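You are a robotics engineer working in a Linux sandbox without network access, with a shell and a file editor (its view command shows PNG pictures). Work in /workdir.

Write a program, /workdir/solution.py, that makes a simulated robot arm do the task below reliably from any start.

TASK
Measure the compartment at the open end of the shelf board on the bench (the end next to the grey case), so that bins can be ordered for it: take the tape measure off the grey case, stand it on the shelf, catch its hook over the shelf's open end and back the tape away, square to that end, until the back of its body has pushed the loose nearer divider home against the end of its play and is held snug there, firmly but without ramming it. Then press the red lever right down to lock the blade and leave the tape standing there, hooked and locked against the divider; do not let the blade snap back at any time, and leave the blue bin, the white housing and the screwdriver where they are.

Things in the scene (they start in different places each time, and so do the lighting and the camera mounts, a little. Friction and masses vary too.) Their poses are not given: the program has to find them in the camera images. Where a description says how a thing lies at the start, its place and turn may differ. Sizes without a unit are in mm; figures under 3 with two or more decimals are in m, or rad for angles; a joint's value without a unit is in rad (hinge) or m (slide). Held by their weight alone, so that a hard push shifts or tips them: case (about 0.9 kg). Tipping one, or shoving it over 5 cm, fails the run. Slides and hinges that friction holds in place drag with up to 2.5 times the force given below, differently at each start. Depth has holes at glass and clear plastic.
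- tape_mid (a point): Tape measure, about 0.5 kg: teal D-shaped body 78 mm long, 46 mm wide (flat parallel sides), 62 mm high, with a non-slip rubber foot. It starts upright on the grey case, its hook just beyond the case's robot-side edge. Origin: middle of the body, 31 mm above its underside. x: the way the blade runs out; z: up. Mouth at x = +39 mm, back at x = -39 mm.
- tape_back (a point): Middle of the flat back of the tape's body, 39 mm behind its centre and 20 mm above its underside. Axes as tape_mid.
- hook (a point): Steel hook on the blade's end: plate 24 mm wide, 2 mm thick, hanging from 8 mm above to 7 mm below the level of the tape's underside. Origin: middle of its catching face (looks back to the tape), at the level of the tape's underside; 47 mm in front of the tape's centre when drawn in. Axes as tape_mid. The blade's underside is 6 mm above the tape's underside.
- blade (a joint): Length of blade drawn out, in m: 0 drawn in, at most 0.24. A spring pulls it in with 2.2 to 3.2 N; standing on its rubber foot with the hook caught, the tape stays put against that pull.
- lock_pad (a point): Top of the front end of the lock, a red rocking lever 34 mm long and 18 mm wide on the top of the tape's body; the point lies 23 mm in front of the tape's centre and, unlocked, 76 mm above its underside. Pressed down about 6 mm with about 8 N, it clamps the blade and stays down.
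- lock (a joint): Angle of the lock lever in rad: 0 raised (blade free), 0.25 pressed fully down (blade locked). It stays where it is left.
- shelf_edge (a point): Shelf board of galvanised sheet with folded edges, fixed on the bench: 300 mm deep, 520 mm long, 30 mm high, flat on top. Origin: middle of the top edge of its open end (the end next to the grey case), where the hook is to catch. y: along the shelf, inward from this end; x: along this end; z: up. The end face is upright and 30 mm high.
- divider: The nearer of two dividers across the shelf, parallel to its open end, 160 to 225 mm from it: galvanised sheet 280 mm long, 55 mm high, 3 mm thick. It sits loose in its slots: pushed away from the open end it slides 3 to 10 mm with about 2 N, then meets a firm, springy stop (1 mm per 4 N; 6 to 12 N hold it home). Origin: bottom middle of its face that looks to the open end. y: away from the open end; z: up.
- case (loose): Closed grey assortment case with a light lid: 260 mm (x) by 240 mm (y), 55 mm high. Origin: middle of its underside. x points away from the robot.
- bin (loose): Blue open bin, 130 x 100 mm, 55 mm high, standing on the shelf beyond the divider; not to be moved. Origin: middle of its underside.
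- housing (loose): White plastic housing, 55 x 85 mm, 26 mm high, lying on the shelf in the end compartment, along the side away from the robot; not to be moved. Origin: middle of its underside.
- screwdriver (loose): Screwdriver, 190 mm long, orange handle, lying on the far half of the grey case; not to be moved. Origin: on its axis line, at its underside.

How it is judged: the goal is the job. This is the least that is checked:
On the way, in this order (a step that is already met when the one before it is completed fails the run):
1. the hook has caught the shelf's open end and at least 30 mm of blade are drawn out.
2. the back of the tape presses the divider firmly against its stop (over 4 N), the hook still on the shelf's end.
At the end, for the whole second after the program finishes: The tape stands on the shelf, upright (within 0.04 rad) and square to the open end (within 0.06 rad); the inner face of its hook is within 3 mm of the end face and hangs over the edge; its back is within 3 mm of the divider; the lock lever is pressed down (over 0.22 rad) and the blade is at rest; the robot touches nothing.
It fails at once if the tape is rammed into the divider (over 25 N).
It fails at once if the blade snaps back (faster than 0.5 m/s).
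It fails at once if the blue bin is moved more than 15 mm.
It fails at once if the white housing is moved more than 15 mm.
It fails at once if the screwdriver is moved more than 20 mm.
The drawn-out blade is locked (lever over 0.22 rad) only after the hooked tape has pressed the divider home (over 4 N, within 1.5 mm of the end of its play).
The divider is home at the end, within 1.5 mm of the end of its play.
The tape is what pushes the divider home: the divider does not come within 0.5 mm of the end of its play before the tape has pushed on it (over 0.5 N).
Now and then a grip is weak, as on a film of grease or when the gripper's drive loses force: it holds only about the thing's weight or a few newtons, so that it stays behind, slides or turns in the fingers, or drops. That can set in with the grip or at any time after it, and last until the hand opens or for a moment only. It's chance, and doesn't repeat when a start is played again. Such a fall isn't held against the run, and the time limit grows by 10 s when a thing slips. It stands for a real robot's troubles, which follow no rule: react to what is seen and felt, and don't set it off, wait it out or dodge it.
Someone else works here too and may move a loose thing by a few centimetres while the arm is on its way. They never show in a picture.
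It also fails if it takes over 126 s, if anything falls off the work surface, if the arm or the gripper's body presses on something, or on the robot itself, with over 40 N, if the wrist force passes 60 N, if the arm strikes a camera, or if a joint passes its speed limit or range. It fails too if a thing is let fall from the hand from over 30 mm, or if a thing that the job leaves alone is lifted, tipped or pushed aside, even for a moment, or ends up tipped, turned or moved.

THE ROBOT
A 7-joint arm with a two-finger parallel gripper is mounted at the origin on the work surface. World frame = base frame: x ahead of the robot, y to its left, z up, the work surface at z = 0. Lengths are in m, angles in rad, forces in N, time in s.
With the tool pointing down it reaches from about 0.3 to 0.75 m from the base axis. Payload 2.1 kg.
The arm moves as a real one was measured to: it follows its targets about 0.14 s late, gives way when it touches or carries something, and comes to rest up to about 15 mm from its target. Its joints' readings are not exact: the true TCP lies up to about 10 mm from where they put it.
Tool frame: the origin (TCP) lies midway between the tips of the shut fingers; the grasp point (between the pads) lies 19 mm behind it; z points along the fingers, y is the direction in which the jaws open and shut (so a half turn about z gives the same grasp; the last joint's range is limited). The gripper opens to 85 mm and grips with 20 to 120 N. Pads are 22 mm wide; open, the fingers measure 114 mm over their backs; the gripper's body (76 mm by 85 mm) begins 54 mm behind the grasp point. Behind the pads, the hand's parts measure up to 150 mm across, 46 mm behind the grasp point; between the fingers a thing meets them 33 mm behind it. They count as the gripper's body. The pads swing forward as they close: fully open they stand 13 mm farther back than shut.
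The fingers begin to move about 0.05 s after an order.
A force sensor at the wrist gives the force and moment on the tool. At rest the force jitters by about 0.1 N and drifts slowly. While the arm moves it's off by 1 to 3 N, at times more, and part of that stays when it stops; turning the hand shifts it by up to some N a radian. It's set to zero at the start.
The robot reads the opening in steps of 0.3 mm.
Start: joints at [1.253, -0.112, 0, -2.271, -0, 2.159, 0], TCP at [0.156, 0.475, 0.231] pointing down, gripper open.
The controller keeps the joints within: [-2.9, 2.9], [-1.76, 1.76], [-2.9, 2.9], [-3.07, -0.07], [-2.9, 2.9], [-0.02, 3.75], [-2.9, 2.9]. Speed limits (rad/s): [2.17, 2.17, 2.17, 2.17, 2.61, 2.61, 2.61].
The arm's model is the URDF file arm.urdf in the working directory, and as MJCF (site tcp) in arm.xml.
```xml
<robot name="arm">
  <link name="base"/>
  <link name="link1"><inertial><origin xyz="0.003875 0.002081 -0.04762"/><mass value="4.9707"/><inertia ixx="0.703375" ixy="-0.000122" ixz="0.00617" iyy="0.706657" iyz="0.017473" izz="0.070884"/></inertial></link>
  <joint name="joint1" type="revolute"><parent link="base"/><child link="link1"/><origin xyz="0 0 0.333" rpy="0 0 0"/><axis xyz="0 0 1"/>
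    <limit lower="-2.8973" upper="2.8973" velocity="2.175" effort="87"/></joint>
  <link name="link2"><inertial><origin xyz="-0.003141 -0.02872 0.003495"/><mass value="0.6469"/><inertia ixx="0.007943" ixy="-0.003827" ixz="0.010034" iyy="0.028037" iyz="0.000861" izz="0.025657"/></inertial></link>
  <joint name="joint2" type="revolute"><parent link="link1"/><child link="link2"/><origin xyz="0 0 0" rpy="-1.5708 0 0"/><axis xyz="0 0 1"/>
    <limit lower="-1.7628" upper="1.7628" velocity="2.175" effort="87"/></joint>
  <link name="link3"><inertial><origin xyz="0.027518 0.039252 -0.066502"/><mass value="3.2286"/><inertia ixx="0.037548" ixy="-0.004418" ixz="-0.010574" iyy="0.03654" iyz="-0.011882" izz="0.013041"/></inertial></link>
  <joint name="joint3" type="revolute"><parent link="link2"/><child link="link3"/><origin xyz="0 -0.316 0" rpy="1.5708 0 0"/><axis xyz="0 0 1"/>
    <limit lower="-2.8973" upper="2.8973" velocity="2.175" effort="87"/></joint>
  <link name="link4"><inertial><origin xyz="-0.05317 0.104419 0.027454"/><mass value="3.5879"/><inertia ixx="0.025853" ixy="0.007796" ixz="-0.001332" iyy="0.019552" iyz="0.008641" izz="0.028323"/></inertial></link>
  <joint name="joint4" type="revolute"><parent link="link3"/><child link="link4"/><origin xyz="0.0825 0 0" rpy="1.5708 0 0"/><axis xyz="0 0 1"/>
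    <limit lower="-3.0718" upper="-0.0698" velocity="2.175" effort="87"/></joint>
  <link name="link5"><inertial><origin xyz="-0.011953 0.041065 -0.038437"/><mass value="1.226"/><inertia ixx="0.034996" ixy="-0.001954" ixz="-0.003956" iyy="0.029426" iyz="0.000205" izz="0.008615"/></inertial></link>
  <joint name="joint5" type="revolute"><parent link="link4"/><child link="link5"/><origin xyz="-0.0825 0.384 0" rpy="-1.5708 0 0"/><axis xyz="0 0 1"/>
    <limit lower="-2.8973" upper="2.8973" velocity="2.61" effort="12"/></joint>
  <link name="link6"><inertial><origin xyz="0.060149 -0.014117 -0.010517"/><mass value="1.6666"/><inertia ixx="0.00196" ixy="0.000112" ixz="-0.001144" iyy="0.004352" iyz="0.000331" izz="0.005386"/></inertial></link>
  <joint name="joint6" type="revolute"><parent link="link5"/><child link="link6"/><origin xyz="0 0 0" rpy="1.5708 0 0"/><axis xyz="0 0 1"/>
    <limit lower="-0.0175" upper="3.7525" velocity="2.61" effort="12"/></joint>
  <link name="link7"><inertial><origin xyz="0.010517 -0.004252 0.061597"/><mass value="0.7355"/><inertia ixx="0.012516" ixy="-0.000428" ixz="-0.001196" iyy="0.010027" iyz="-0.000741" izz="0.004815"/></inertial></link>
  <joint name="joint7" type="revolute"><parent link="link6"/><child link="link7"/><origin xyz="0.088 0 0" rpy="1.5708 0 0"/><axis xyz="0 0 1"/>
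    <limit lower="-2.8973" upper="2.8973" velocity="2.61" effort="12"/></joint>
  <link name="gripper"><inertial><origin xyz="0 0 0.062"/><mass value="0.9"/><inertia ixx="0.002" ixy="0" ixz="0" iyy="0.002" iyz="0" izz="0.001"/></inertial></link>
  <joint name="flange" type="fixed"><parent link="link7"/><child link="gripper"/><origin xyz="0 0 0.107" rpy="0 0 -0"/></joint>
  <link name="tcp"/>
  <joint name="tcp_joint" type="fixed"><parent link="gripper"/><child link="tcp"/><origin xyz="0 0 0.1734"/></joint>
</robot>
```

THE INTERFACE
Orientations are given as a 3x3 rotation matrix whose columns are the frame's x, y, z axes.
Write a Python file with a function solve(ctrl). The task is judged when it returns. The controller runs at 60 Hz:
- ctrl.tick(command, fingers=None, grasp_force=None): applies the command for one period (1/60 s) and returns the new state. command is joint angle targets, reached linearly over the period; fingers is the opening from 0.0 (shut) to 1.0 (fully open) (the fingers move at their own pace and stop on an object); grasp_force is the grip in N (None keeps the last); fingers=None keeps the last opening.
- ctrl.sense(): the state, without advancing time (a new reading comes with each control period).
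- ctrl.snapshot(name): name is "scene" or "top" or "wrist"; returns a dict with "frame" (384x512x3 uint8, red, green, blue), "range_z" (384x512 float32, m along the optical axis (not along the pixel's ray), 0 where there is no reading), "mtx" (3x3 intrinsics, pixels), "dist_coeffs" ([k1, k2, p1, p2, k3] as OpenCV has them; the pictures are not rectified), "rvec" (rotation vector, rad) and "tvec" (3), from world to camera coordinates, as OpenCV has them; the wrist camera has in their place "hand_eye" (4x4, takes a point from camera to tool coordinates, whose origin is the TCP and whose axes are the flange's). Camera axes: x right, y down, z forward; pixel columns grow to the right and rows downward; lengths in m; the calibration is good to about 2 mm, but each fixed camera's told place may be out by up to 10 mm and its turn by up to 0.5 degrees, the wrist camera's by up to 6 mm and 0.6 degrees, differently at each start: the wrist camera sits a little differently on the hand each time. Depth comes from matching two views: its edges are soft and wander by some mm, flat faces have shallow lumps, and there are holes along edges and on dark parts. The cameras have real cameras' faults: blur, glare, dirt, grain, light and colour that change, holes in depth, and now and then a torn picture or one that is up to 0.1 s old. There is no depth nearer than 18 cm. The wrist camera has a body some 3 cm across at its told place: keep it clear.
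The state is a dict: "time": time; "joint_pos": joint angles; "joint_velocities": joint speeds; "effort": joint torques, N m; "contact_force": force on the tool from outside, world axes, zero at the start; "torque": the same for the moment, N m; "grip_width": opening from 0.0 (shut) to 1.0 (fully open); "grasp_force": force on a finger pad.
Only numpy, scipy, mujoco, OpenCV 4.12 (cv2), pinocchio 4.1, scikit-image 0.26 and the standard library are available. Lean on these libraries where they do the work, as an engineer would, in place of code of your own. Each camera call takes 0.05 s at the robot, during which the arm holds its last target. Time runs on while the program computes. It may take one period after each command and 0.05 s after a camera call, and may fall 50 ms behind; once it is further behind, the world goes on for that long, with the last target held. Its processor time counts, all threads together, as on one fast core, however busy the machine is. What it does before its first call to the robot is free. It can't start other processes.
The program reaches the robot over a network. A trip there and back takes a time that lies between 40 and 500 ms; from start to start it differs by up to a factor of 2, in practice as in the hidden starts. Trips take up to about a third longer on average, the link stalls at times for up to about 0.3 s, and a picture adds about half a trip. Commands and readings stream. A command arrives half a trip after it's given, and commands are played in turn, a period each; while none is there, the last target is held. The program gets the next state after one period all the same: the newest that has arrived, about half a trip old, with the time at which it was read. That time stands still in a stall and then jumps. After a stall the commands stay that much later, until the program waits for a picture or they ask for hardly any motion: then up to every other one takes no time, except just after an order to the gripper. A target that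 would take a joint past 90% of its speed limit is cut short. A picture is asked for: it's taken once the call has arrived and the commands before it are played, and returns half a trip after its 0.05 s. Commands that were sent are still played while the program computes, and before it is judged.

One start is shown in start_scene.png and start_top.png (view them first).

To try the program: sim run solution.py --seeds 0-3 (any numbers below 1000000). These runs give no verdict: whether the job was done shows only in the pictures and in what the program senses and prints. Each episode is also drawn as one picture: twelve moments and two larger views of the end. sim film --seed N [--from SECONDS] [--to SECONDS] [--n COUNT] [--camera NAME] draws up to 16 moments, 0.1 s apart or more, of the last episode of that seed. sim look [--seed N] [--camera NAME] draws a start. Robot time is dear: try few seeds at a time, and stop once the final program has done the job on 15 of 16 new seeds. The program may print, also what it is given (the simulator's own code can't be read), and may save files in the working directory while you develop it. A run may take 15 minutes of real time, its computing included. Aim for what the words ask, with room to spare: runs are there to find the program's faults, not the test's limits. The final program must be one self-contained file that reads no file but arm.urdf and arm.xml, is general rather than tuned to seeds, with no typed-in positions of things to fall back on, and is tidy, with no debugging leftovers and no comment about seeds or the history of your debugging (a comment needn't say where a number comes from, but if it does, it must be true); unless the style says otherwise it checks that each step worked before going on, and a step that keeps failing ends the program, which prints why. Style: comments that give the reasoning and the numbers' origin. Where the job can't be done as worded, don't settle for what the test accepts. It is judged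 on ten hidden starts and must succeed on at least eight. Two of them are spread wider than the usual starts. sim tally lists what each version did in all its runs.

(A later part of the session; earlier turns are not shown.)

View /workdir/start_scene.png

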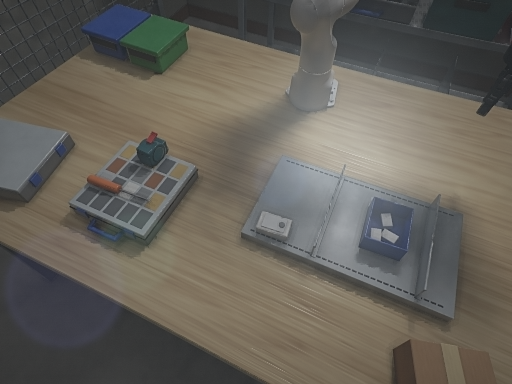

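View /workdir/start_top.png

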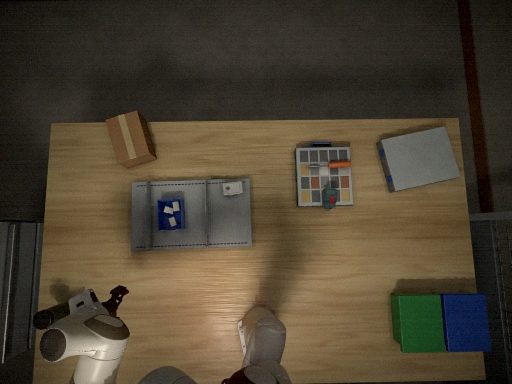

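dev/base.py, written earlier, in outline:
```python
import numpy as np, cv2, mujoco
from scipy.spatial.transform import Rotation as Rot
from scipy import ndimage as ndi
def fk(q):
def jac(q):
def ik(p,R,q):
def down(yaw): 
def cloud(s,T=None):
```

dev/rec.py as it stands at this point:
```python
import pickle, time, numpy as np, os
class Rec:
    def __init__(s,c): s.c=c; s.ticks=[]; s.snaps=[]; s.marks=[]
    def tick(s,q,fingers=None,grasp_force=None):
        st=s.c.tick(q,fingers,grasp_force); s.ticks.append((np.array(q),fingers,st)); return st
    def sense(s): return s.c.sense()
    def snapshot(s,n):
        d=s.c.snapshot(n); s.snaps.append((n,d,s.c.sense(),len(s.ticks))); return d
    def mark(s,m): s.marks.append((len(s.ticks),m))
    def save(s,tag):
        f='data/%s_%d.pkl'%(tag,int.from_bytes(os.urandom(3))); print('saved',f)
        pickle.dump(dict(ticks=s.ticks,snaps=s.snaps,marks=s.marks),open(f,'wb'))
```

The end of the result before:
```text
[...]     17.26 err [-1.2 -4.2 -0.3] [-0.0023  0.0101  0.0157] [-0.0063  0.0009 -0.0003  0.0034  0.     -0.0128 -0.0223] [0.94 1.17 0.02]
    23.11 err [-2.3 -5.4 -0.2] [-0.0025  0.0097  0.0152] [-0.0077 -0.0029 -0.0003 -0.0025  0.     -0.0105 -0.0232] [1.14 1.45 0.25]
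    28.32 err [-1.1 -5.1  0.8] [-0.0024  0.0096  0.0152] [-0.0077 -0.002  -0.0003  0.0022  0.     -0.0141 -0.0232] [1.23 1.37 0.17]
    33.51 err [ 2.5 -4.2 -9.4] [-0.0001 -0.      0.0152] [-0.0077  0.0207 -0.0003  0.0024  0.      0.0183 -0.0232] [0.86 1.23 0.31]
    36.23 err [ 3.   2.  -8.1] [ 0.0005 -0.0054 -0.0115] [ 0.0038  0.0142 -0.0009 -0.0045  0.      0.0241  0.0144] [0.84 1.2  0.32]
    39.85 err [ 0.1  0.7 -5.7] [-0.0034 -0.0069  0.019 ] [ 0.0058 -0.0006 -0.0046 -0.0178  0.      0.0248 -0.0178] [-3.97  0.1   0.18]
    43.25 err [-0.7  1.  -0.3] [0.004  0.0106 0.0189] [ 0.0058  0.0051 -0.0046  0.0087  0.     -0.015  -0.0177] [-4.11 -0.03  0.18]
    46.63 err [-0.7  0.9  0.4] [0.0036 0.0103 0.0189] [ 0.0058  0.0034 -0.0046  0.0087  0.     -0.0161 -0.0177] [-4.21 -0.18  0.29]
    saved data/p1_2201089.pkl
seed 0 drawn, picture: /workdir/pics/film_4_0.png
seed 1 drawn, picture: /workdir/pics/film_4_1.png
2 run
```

```bash
cd /workdir; cat > dev/v1.py <<'E'
import sys,pickle; sys.path.insert(0,'dev')
from base import *
d=pickle.load(open(sys.argv[1],'rb'))
a=[];b=[]
for n,s,st,k in d['snaps']:
    if n!='wrist': continue
    p,R=fk(st['joint_pos']); T=np.eye(4); T[:3,:3]=R; T[:3,3]=p
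    P=cloud(s,T@s['hand_eye']); hm=np.clip((P[...,2]+0.02)/0.16,0,1)
    im=cv2.applyColorMap((hm*255).astype(np.uint8),cv2.COLORMAP_TURBO); im[s['range_z']==0]=0
    a.append(s['frame'][...,::-1]); b.append(im)
cv2.imwrite('m.png',np.vstack([np.hstack(a[:4]),np.hstack(b[:4]),np.hstack(a[4:8]),np.hstack(b[4:8])]))
E
python dev/v1.py data/p1_8101533.pkl; python -c "import matplotlib; print(matplotlib.__version__)"
```

View /workdir/m.png

```text
Traceback (most recent call last):
  File "<string>", line 1, in <module>
    import matplotlib; print(matplotlib.__version__)
    ^^^^^^^^^^^^^^^^^
ModuleNotFoundError: No module named 'matplotlib'
```

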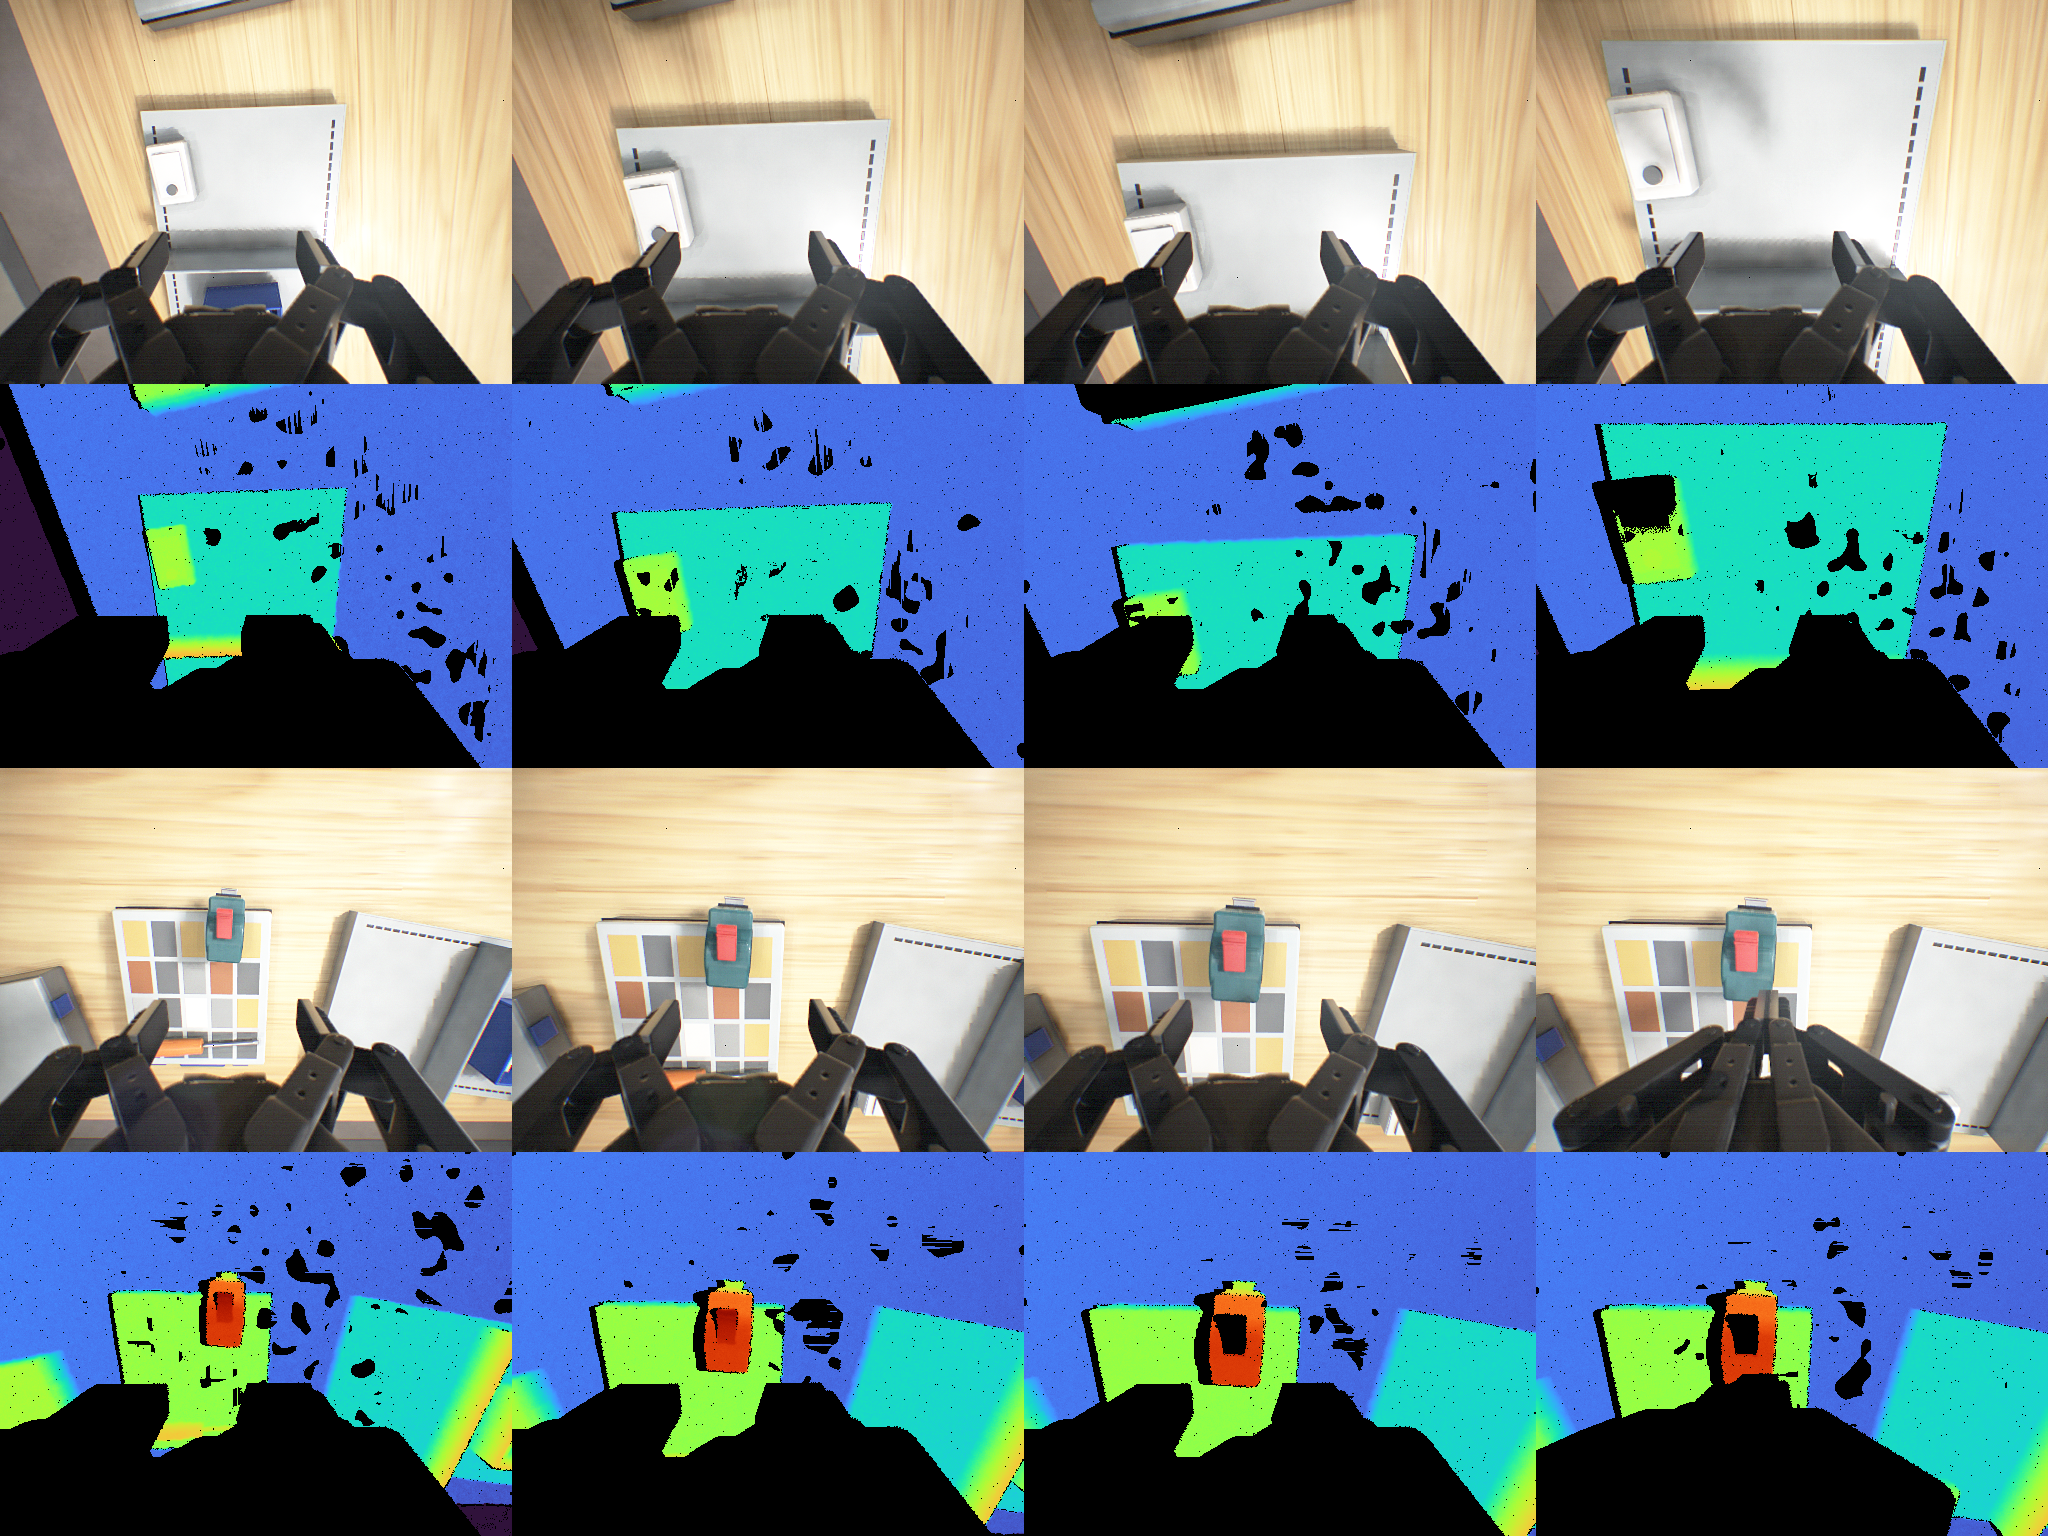

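```bash
cd /workdir; cat > dev/plot.py <<'E'
import cv2,numpy as np
COL=[(0,0,220),(0,150,0),(220,0,0),(0,150,220),(180,0,180),(150,150,0),(0,0,0),(120,120,120)]
def plot(panels,f='m.png',W=1600,H=220,marks=()):
    out=[]
    for title,t,Y in panels:
        Y=np.asarray(Y,float).reshape(len(t),-1); im=np.full((H,W,3),255,np.uint8)
        lo,hi=np.nanmin(Y),np.nanmax(Y); pad=(hi-lo)*.05+1e-9; lo-=pad; hi+=pad
        X=lambda v:(60+(np.asarray(v)-t[0])/(t[-1]-t[0])*(W-70))
        YY=lambda v:(H-15-(np.asarray(v)-lo)/(hi-lo)*(H-20))
        def ticks(a,b,n):
            s=10**np.floor(np.log10((b-a)/n)); s*=[k for k in(1,2,5,10) if (b-a)/(s*k)<=n][0]; return np.arange(np.ceil(a/s)*s,b,s)
        for v in ticks(lo,hi,9):
            y=int(YY(v)); cv2.line(im,(60,y),(W,y),(225,225,225)); cv2.putText(im,'%.4g'%round(v,9),(2,y+4),0,.4,(0,0,0))
        for v in ticks(t[0],t[-1],32):
            x=int(X(v)); cv2.line(im,(x,0),(x,H-15),(225,225,225)); cv2.putText(im,'%.4g'%v,(x-8,H-3),0,.4,(0,0,0))
        for j,(tm,m) in enumerate(marks):
            if t[0]<=tm<=t[-1]:
                x=int(X(tm)); cv2.line(im,(x,0),(x,H-15),(160,200,200)); cv2.putText(im,m[:12],(x,30+12*(j%3)),0,.35,(60,100,100))
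        for k in range(Y.shape[1]):
            cv2.polylines(im,[np.c_[X(t),YY(np.nan_to_num(Y[:,k]))].astype(np.int32)],False,COL[k%8],1,cv2.LINE_AA)
        cv2.putText(im,title,(70,14),0,.5,(0,0,0)); out.append(im)
    cv2.imwrite(f,np.vstack(out))
E
cat > dev/a1.py <<'E'
import sys,pickle; sys.path.insert(0,'dev')
from base import *; from plot import plot
np.set_printoptions(precision=3,suppress=True,linewidth=160)
d=pickle.load(open(sys.argv[1],'rb'))
T=d['ticks']; t=np.array([s['time'] for _,_,s in T]); qc=np.array([q for q,_,_ in T]); q=np.array([s['joint_pos'] for _,_,s in T]); qd=np.array([s['joint_velocities'] for _,_,s in T]); ef=np.array([s['effort'] for _,_,s in T]); F=np.array([s['contact_force'] for _,_,s in T])
def grav(q):
    D.qpos[:]=q; D.qvel[:]=0; mujoco.mj_forward(M,D); return D.qfrc_bias.copy()
g=np.array([grav(x) for x in q])
pe=np.array([fk(a)[0]-fk(b)[0] for a,b in zip(q,qc)])*1e3
plot([('q-qc',t,np.clip(q-qc,-.04,.04)),('ef-g',t,np.clip(ef-g,-3,3)),('pe',t,np.clip(pe,-12,12)),('qd',t,np.clip(qd,-.1,.1)),('F',t,F),('tq',t,[s['torque'] for _,_,s in T])])
for k,m in d['marks'][1:]:
    sl=slice(k-15,k-1); e=(qc[sl]-q[sl]).mean(0); J=jac(q[k-2])
    K=np.diag([40,30,50,25,35,25,10])+J.T@np.diag([750,750,750,15,15,15])@J
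    K2=np.diag([40,30,50,25,35,25,10])+J.T@np.diag([400,400,400,15,15,15])@J
    print(round(t[k],1),(ef-g)[sl].mean(0),K@e,K2@e)
E
python dev/a1.py data/p1_8101533.pkl
```

View /workdir/m.png

```text
6.0 [-0.4   -0.233  0.869  1.558 -0.056 -0.481 -0.386] [-0.195 -1.319  1.023  2.408 -0.013 -0.066 -0.317] [-0.265 -0.487  0.955  1.527 -0.035 -0.402 -0.317]
9.4 [-0.649 -0.547  0.711 -0.015 -0.071  0.506 -0.388] [-0.463 -0.877  0.81   0.415 -0.076  0.692 -0.317] [-0.435 -0.634  0.84   0.179 -0.069  0.607 -0.317]
12.9 [-0.606 -0.176  0.756 -0.197 -0.071  0.504 -0.384] [-0.352 -0.289  0.926  0.088 -0.056  0.667 -0.317] [-0.373 -0.281  0.904  0.007 -0.061  0.609 -0.317]
18.9 [0.785 0.018 0.648 1.44  0.193 0.236 0.387] [ 1.511 -1.124  1.432  3.079  0.518  1.31   0.458] [ 0.789 -0.46   0.663  1.915  0.355  0.682  0.458]
24.1 [1.054 0.037 0.858 1.443 0.192 0.057 0.387] [ 1.967 -1.027  1.862  2.861  0.601  0.997  0.46 ] [ 1.06  -0.382  0.895  1.793  0.397  0.432  0.46 ]
29.3 [ 1.056 -0.     0.865  1.326  0.189  0.507  0.39 ] [ 1.96  -1.198  1.871  3.191  0.59   1.723  0.46 ] [ 1.056 -0.551  0.901  1.968  0.392  1.044  0.46 ]
34.4 [ 1.08  -2.35   0.889  1.434  0.19  -0.425  0.387] [ 2.012 -3.962  1.915  2.113  0.597 -0.456  0.46 ] [ 1.084 -2.254  0.925  1.136  0.396 -0.579  0.46 ]
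37.2 [-0.335 -2.19  -0.13   1.258 -0.115 -0.478 -0.389] [-0.681 -3.581 -0.559  1.662 -0.319 -0.852 -0.316] [-0.337 -2.044 -0.21   0.888 -0.212 -0.769 -0.316]
41.7 [-0.79  -2.918 -0.333 -0.13   0.131 -0.199  0.39 ] [-0.997 -3.47  -0.563 -0.82  -0.007 -1.434  0.463] [-0.779 -2.363 -0.342 -0.721  0.068 -0.797  0.463]
45.2 [-0.787 -0.321 -0.32  -0.057  0.171  0.529  0.391] [-0.969 -0.527 -0.54   0.378  0.052  0.771  0.461] [-0.763 -0.428 -0.328  0.18   0.113  0.664  0.461]
```

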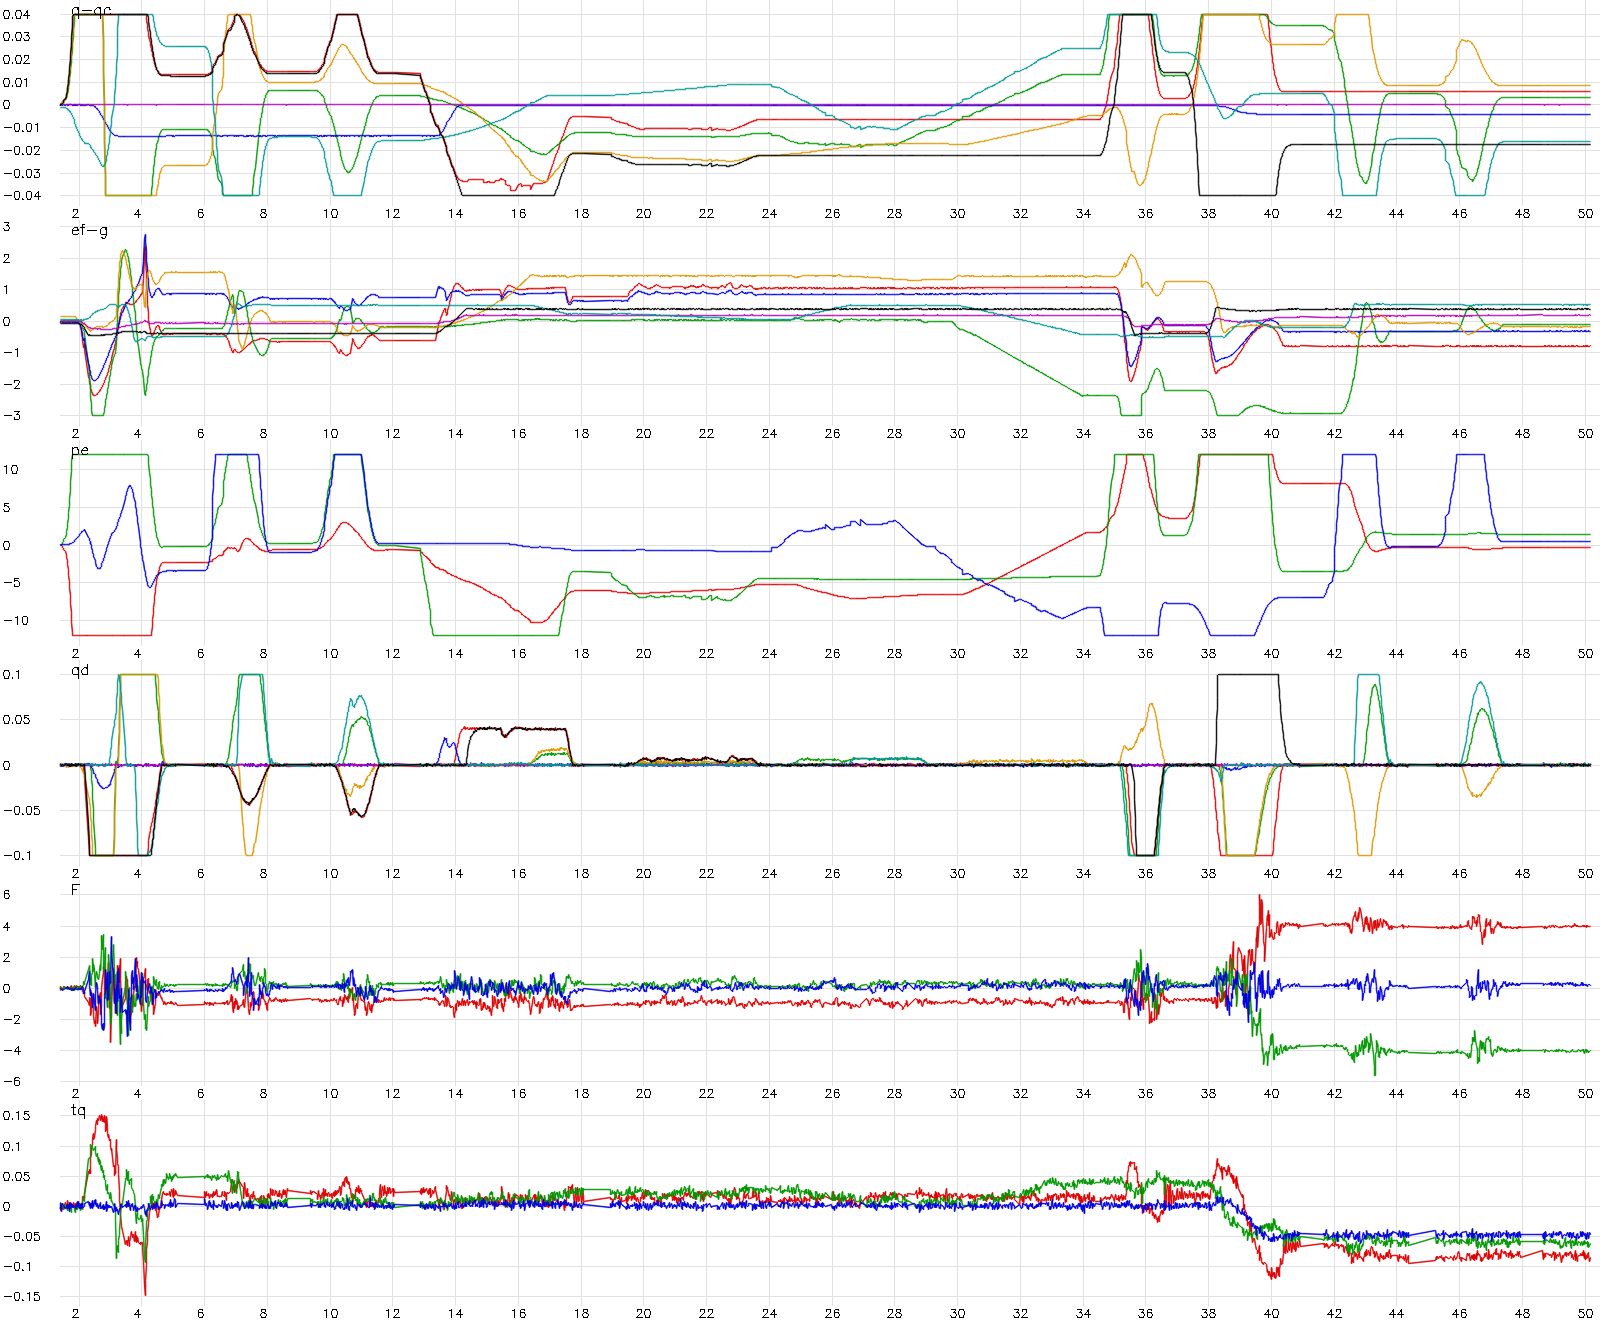

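```bash
cd /workdir; cat > dev/fit.py <<'E'
import sys,pickle,glob; sys.path.insert(0,'dev')
from base import *; from plot import plot
np.set_printoptions(precision=3,suppress=True,linewidth=170)
def grav(q):
    D.qpos[:]=q; D.qvel[:]=0; mujoco.mj_forward(M,D); return D.qfrc_bias.copy()
A=[];b=[];mv=[]
for fi,f in enumerate(sys.argv[1:]):
    d=pickle.load(open(f,'rb'))
    T=d['ticks']; t=np.array([s['time'] for _,_,s in T]); qc=np.array([q for q,_,_ in T]); q=np.array([s['joint_pos'] for _,_,s in T]); qd=np.array([s['joint_velocities'] for _,_,s in T]); ef=np.array([s['effort'] for _,_,s in T])
    for k,m in d['marks'][1:]:
        sl=slice(k-10,k-1); e=(qc[sl]-q[sl]).mean(0); J=jac(q[k-2]); g=grav(q[k-2])
        A.append(np.c_[np.diag(e),J[:3].T@J[:3]@e,J[3:].T@J[3:]@e,np.eye(7)]); b.append(ef[sl].mean(0)-g)
    g=np.array([grav(x) for x in q]); r=ef-g
    for j in range(7):
        for sg in(1,-1):
            for lo,hi in((.003,.012),(.012,.05),(.05,.12)):
                m=(sg*qd[:,j]>lo)&(sg*qd[:,j]<hi)&(ndi.minimum_filter1d(sg*qd[:,j],9)>lo*.6)
                if m.sum()>10: print(fi,'j',j+1,sg,lo,m.sum(),np.percentile(r[m,j],[20,50,80]),'g',np.median(g[m,j]).round(1))
A=np.vstack(A);b=np.concatenate(b); x=np.linalg.lstsq(A,b,rcond=None)[0]; print(x); print((A@x-b).reshape(-1,7))
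E
python dev/fit.py data/p1_*
```

```text
0 j 1 1 0.003 225 [1.171 1.177 1.183] g 0.0
0 j 1 1 0.012 212 [1.093 1.115 1.139] g 0.0
0 j 1 -1 0.003 16 [-0.815 -0.51  -0.502] g 0.0
0 j 1 -1 0.012 99 [-0.95  -0.574 -0.455] g 0.0
0 j 1 -1 0.05 71 [-0.919 -0.576  0.045] g 0.0
0 j 2 1 0.003 240 [0.151 0.158 0.164] g -37.1
0 j 2 1 0.012 73 [-0.298 -0.17   0.6  ] g -34.4
0 j 2 1 0.05 138 [-0.48  -0.031  0.286] g -33.8
0 j 2 -1 0.003 50 [-2.79  -2.763 -2.752] g -37.3
0 j 2 -1 0.012 41 [-3.272 -2.737 -2.69 ] g -32.2
0 j 2 -1 0.05 62 [-3.467 -2.961 -2.778] g -33.3
0 j 3 1 0.012 18 [0.912 0.963 1.025] g 0.2
0 j 3 -1 0.003 40 [-1.705 -0.996 -0.525] g 0.1
0 j 3 -1 0.012 26 [-1.375 -1.115 -0.931] g -0.1
0 j 4 1 0.003 60 [1.401 1.405 1.413] g 19.8
0 j 4 1 0.012 54 [1.448 1.547 2.025] g 22.6
0 j 4 1 0.05 48 [0.823 1.203 1.704] g 21.7
0 j 4 -1 0.003 34 [-0.32  -0.228 -0.059] g 20.8
0 j 4 -1 0.012 138 [-0.386 -0.202  0.158] g 21.6
0 j 4 -1 0.05 93 [-0.305 -0.173  0.022] g 22.3
0 j 6 1 0.003 250 [0.508 0.512 0.516] g 2.4
0 j 6 1 0.012 73 [0.513 0.523 0.539] g 2.4
0 j 6 1 0.05 124 [0.51  0.524 0.543] g 2.4
0 j 6 -1 0.003 32 [-0.491 -0.485 -0.479] g 2.4
0 j 6 -1 0.012 103 [-0.497 -0.48  -0.467] g 2.4
0 j 6 -1 0.05 19 [-0.52  -0.512 -0.456] g 2.4
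0 j 7 1 0.003 235 [0.385 0.389 0.392] g -0.0
0 j 7 1 0.012 193 [0.385 0.39  0.393] g -0.0
0 j 7 -1 0.003 30 [-0.391 -0.386 -0.383] g 0.0
0 j 7 -1 0.012 100 [-0.394 -0.389 -0.382] g -0.0
0 j 7 -1 0.05 49 [-0.392 -0.384 -0.373] g -0.0
1 j 1 1 0.003 210 [1.066 1.095 1.125] g 0.0
1 j 1 1 0.012 214 [0.996 1.032 1.064] g 0.0
1 j 1 -1 0.003 21 [-0.922 -0.903 -0.572] g 0.0
1 j 1 -1 0.012 106 [-1.003 -0.678 -0.443] g 0.0
1 j 1 -1 0.05 88 [-0.936 -0.596 -0.185] g 0.0
1 j 2 1 0.003 291 [0.036 0.043 0.057] g -41.5
1 j 2 1 0.012 125 [-0.347  0.038  0.392] g -40.1
1 j 2 1 0.05 108 [-0.632 -0.131  0.296] g -37.4
1 j 2 -1 0.012 24 [-3.495 -2.786 -2.723] g -32.9
1 j 2 -1 0.05 48 [-3.681 -2.691 -2.673] g -38.0
1 j 3 1 0.012 28 [0.755 0.924 0.962] g 0.3
1 j 3 -1 0.003 30 [-1.154 -1.094 -1.003] g 0.2
1 j 3 -1 0.012 31 [-1.686 -1.454 -1.148] g -0.1
1 j 4 1 0.003 264 [1.428 1.434 1.44 ] g 20.8
1 j 4 1 0.012 115 [1.4   1.437 1.795] g 20.9
1 j 4 1 0.05 21 [0.877 1.045 1.196] g 22.5
1 j 4 -1 0.003 38 [-0.157 -0.096  0.017] g 21.6
1 j 4 -1 0.012 158 [-0.375 -0.243 -0.075] g 21.5
1 j 4 -1 0.05 84 [-0.348 -0.122  0.1  ] g 22.3
1 j 6 1 0.003 145 [0.506 0.509 0.511] g 2.4
1 j 6 1 0.012 54 [0.507 0.525 0.54 ] g 2.4
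1 j 6 1 0.05 126 [0.504 0.516 0.536] g 2.4
1 j 6 -1 0.003 23 [-0.491 -0.483 -0.477] g 2.4
1 j 6 -1 0.012 16 [-0.511 -0.505 -0.475] g 2.4
1 j 6 -1 0.05 44 [-0.516 -0.506 -0.461] g 2.4
1 j 7 1 0.003 227 [0.386 0.39  0.394] g -0.0
1 j 7 1 0.012 200 [0.384 0.389 0.392] g -0.0
1 j 7 -1 0.003 24 [-0.39  -0.389 -0.384] g -0.0
1 j 7 -1 0.012 102 [-0.392 -0.386 -0.381] g -0.0
1 j 7 -1 0.05 56 [-0.39  -0.382 -0.376] g 0.0
[   43.61     52.76     52.246    21.49  20216.191    22.171    17.393   345.032     5.913    -0.041     0.062    -0.036     0.044     0.169    -0.023    -0.076]
[[-0.173  0.05  -0.12  -0.165  0.086  0.143  0.023]
 [-0.065 -0.043 -0.049  0.165  0.026 -0.062  0.   ]
 [-0.043 -0.033 -0.039  0.203 -0.012 -0.039  0.   ]
 [ 0.003 -0.05  -0.009  0.221  0.001  0.017  0.017]
 [-0.021 -0.046 -0.023  0.257  0.04   0.105  0.028]
 [-0.023 -0.039 -0.021  0.243  0.024  0.035  0.029]
 [-0.025 -0.069 -0.025 -0.273  0.022 -0.101  0.03 ]
 [-0.111  0.055 -0.122 -0.407  0.018 -0.165 -0.005]
 [ 0.146  0.049  0.162 -0.244 -0.103  0.035 -0.043]
 [ 0.155 -0.038  0.162  0.175 -0.174 -0.046 -0.047]
 [-0.082  0.093 -0.05  -0.132  0.039  0.165  0.013]
 [ 0.016 -0.042  0.01   0.139  0.07  -0.071  0.003]
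 [ 0.028 -0.042  0.019  0.178  0.064 -0.064 -0.003]
 [ 0.014  0.007 -0.006  0.223 -0.02   0.297  0.006]
 [-0.012  0.034 -0.02   0.139  0.017  0.281  0.017]
 [-0.015 -0.037 -0.023  0.342  0.043  0.301  0.016]
 [-0.014  0.061 -0.029 -0.367  0.096 -0.067  0.021]
 [-0.105  0.1   -0.162 -0.403  0.02  -0.176 -0.001]
 [ 0.159  0.03   0.173 -0.473 -0.115 -0.54  -0.05 ]
 [ 0.17  -0.04   0.17   0.178 -0.141 -0.049 -0.053]]
```

```bash
cd /workdir; cat > dev/probe2.py <<'E'
import sys; sys.path.insert(0,'/workdir/dev')
from base import *; from rec import Rec
def solve(ctrl):
    c=Rec(ctrl)
    q0=np.array(c.sense()['joint_pos'])
    q1=ik(np.array([.55,.05,.2]),down(1.57),q0)
    for i in range(1,181):
        s=i/180; c.tick(q0+(q1-q0)*s*s*(3-2*s))
    for i in range(60): c.tick(q1)
    for j in range(7):
        c.mark('j%d'%(j+1))
        a=[.03,.035,.03,.04,.05,.05,.05][j]
        for v in np.interp(np.arange(780),[0,120,150,390,420,660,690,750,780],[0,a,a,-a,-a,a,a,0,0]):
            c.tick(q1+np.eye(7)[j]*v)
    c.mark('dither')
    for f in (5,10):
      for i in range(420):
        J=jac(q1); K=np.diag([40,30,50,25,35,25,10])+J.T@np.diag([400,400,400,15,15,15])@J
        c.tick(ik(np.array([.55,.05,.2+.01*np.sin(i/420*2*np.pi)]),down(1.57),q1)+np.linalg.solve(K,np.array([1,1.4,1,.8,.5,.5,.39]))*np.sin(2*np.pi*f*i/60))
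    c.save('p2')
E
sim run dev/probe2.py --seeds 2
cat > dev/a2.py <<'E'
import sys,pickle; sys.path.insert(0,'dev')
from base import *; from plot import plot
np.set_printoptions(precision=3,suppress=True,linewidth=160)
def grav(q):
    D.qpos[:]=q; D.qvel[:]=0; mujoco.mj_forward(M,D); return D.qfrc_bias.copy()
def load(f):
    d=pickle.load(open(f,'rb'))
    T=d['ticks']; d['t']=np.array([s['time'] for _,_,s in T]); d['qc']=np.array([q for q,_,_ in T])
    for k,n in dict(q='joint_pos',qd='joint_velocities',ef='effort',F='contact_force',M='torque',w='grip_width',gf='grasp_force').items(): d[k]=np.array([s[n] for _,_,s in T])
    d['r']=d['ef']-np.array([grav(x) for x in d['q']]); return d
if __name__=='__main__':
    d=load(sys.argv[1]); s=slice(240,None); t=d['t'][s]; q1=d['qc'][239]
    plot([('qc',t,d['qc'][s]-q1),('q',t,d['q'][s]-q1),('r',t,d['r'][s]),('p',t,[1e3*(fk(x)[0]-fk(q1)[0]) for x in d['q'][s]]),('F',t,d['F'][s])],H=280,W=1900)
E
python dev/a2.py data/p2_*
```

View /workdir/m.png

```text
seed 2: ran (110.53 s, 0.15 s of it while the program computed)
  peaks (forces smoothed over 0.04 s; joint_speed as a share of its limit): {'wrist_N': 0.75, 'joint_speed': 0.28}
  printed:
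    saved data/p2_8522024.pkl
seed 2 drawn, picture: /workdir/pics/film_5_2.png
1 run
```

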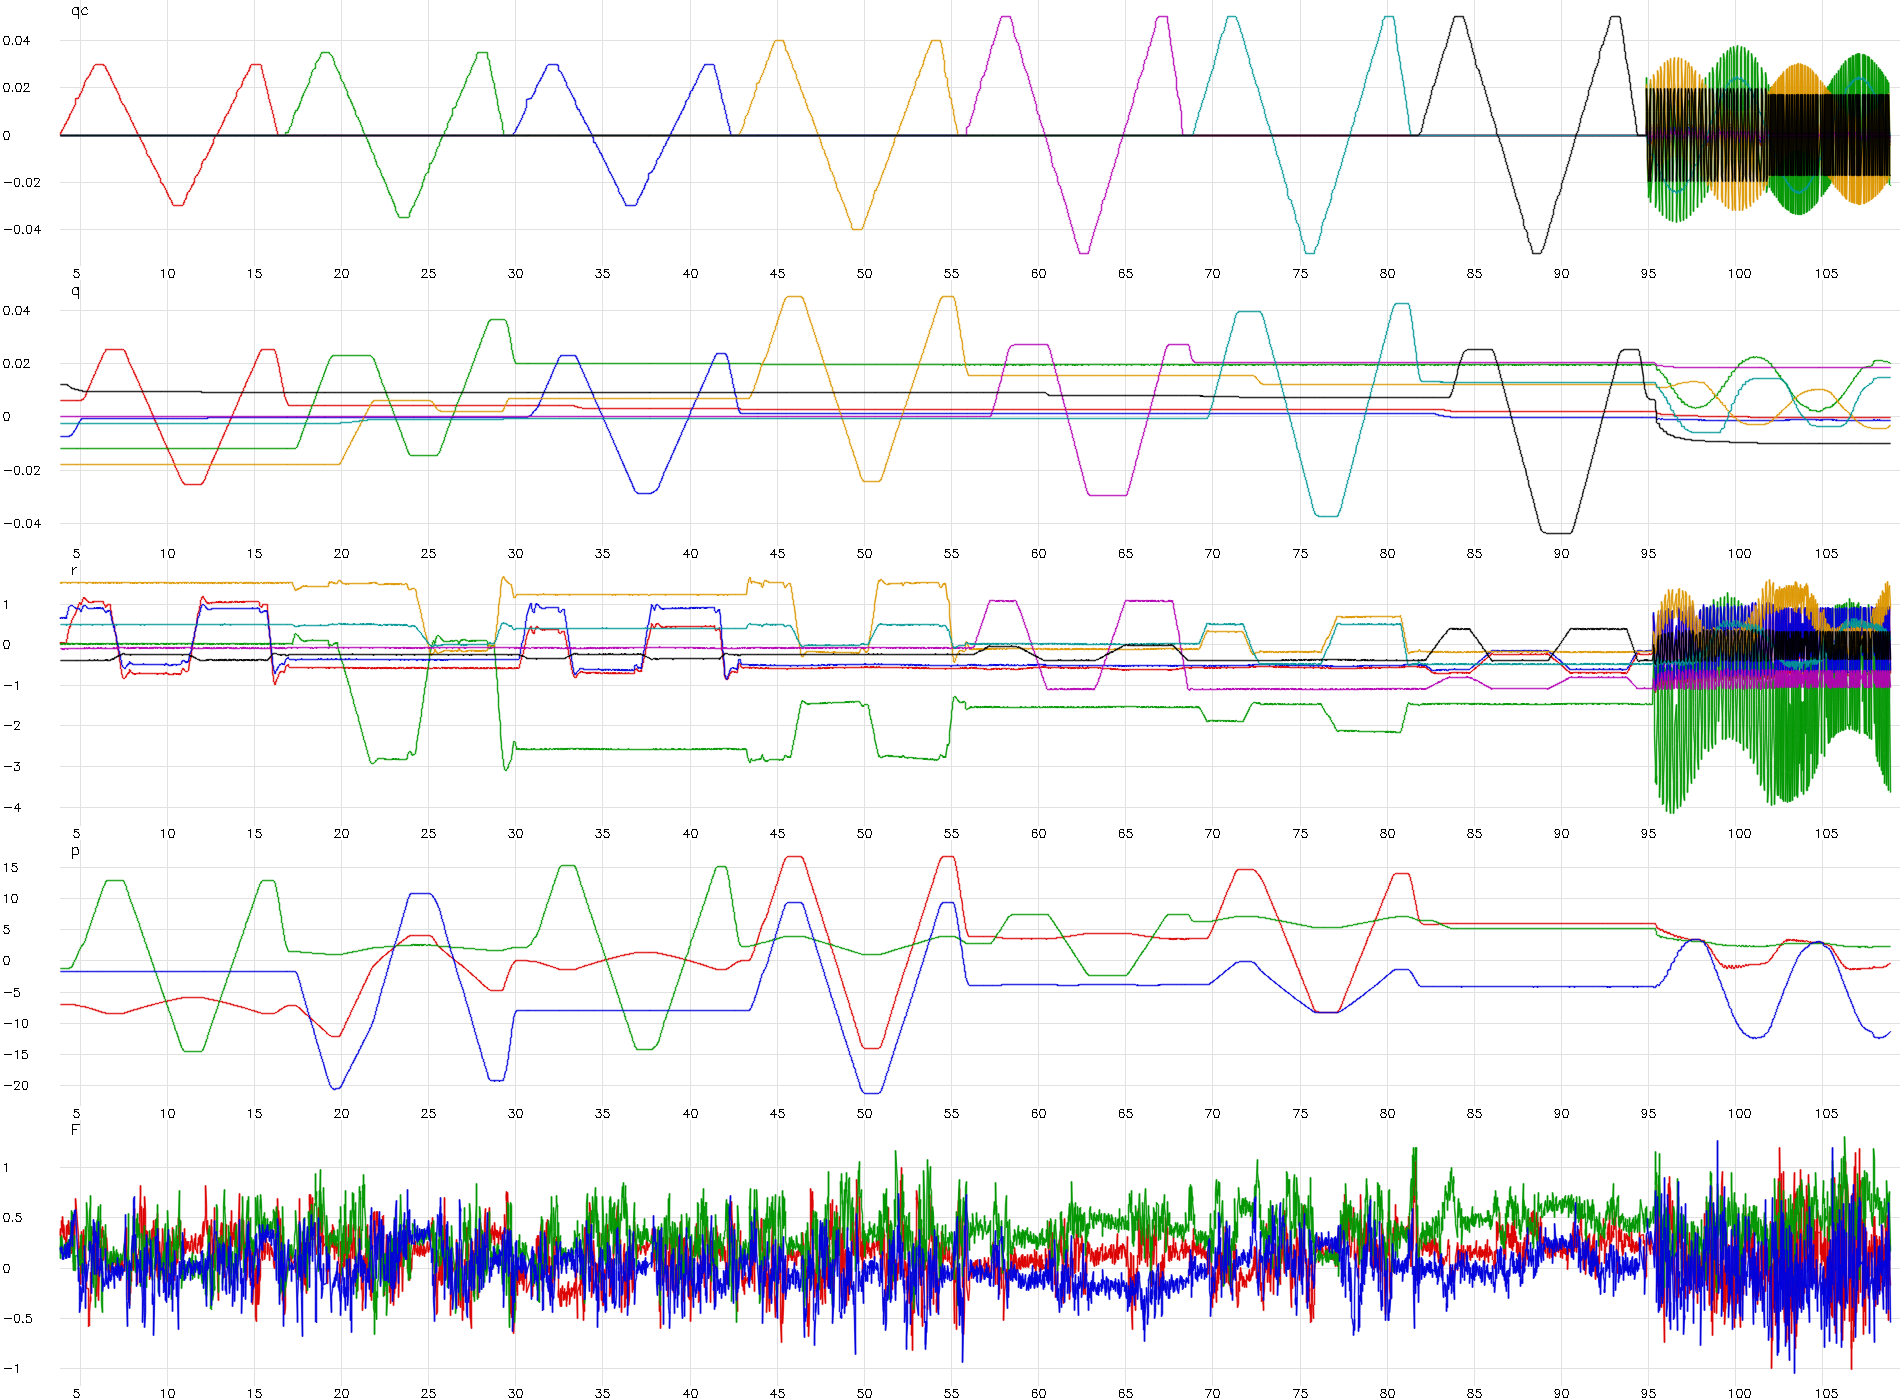

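```bash
cd /workdir; cat > dev/fit2.py <<'E'
import sys,glob; sys.path.insert(0,'dev')
from a2 import *
S=[]
for fi,f in enumerate(glob.glob('data/p[12]_*')):
    d=load(f); n=len(d['t'])
    still=np.array([k>28 and np.ptp(d['qc'][k-28:k+1],axis=0).max()<1e-7 and np.ptp(d['q'][k-3:k+1],axis=0).max()<2e-4 for k in range(n)])
    lab,m=ndi.label(still)
    for i in range(1,m+1):
        k=np.where(lab==i)[0][-1]; S.append((d['q'][k],d['qc'][k]-d['q'][k],d['r'][k-2:k+1].mean(0)))
    if 'p2' in f:
        for j in range(7):
            k0=d['marks'][j][0]; print(j+1,np.median(d['r'][k0+600:k0+680,j]),np.median(d['r'][k0+330:k0+410,j]))
print(len(S))
for off in (0,.05,.1,.15,.1734,.2):
    A=[];b=[]
    for q,e,r in S:
        J=jac(q); R=fk(q)[1]; Jp=J[:3]+np.cross(J[3:].T,-off*R[:,2]).T
        A.append(np.c_[np.diag(e),Jp.T@Jp@e,J[3:].T@J[3:]@e,np.eye(7)]); b.append(r)
    A=np.vstack(A);b=np.concatenate(b); x=np.linalg.lstsq(A,b,rcond=None)[0]; print(off,x,(A@x-b).reshape(-1,7).std(0))
E
python dev/fit2.py
```

```text
1 1.0588961263802874 -0.7164419333715031
2 0.10007105553211204 -2.8179059357520693
3 0.9075321387315479 -0.6200112549041148
4 1.527669208780237 -0.1948904539302756
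5 1.0781110442354582 -1.0912387114866924
6 0.5064480429872917 -0.4749027277697636
7 0.3891263840094984 -0.3882199890324242
37
0 [ 42.928  48.116  46.299  14.637  29.668  22.006  15.931 310.613   7.248   0.038  -0.042   0.061   0.053   0.013  -0.02   -0.073] [0.214 0.182 0.176 0.352 0.085 0.178 0.04 ]
0.05 [ 40.061  41.861  47.584  13.722  30.934  23.314  13.633 340.761  10.005   0.036  -0.025   0.068   0.045   0.008  -0.01   -0.073] [0.199 0.151 0.156 0.299 0.067 0.143 0.037]
0.1 [ 37.513  35.263  49.     13.855  32.673  24.3    11.66  364.144  12.372   0.037  -0.02    0.076   0.047   0.005   0.002  -0.073] [0.189 0.137 0.143 0.26  0.045 0.095 0.035]
0.15 [ 35.241  28.655  50.607  15.047  34.562  24.779  10.168 380.294  14.162   0.039  -0.024   0.084   0.057   0.003   0.014  -0.073] [0.184 0.133 0.137 0.243 0.023 0.039 0.036]
0.1734 [ 34.259  25.645  51.432  15.95   35.416  24.795   9.664 385.377  14.766   0.04   -0.028   0.088   0.063   0.003   0.019  -0.073] [0.184 0.133 0.138 0.242 0.017 0.017 0.036]
0.2 [ 33.203  22.338  52.427  17.224  36.322  24.639   9.256 389.265  15.256   0.041  -0.035   0.091   0.071   0.004   0.024  -0.073] [0.185 0.136 0.14  0.247 0.024 0.033 0.037]
```

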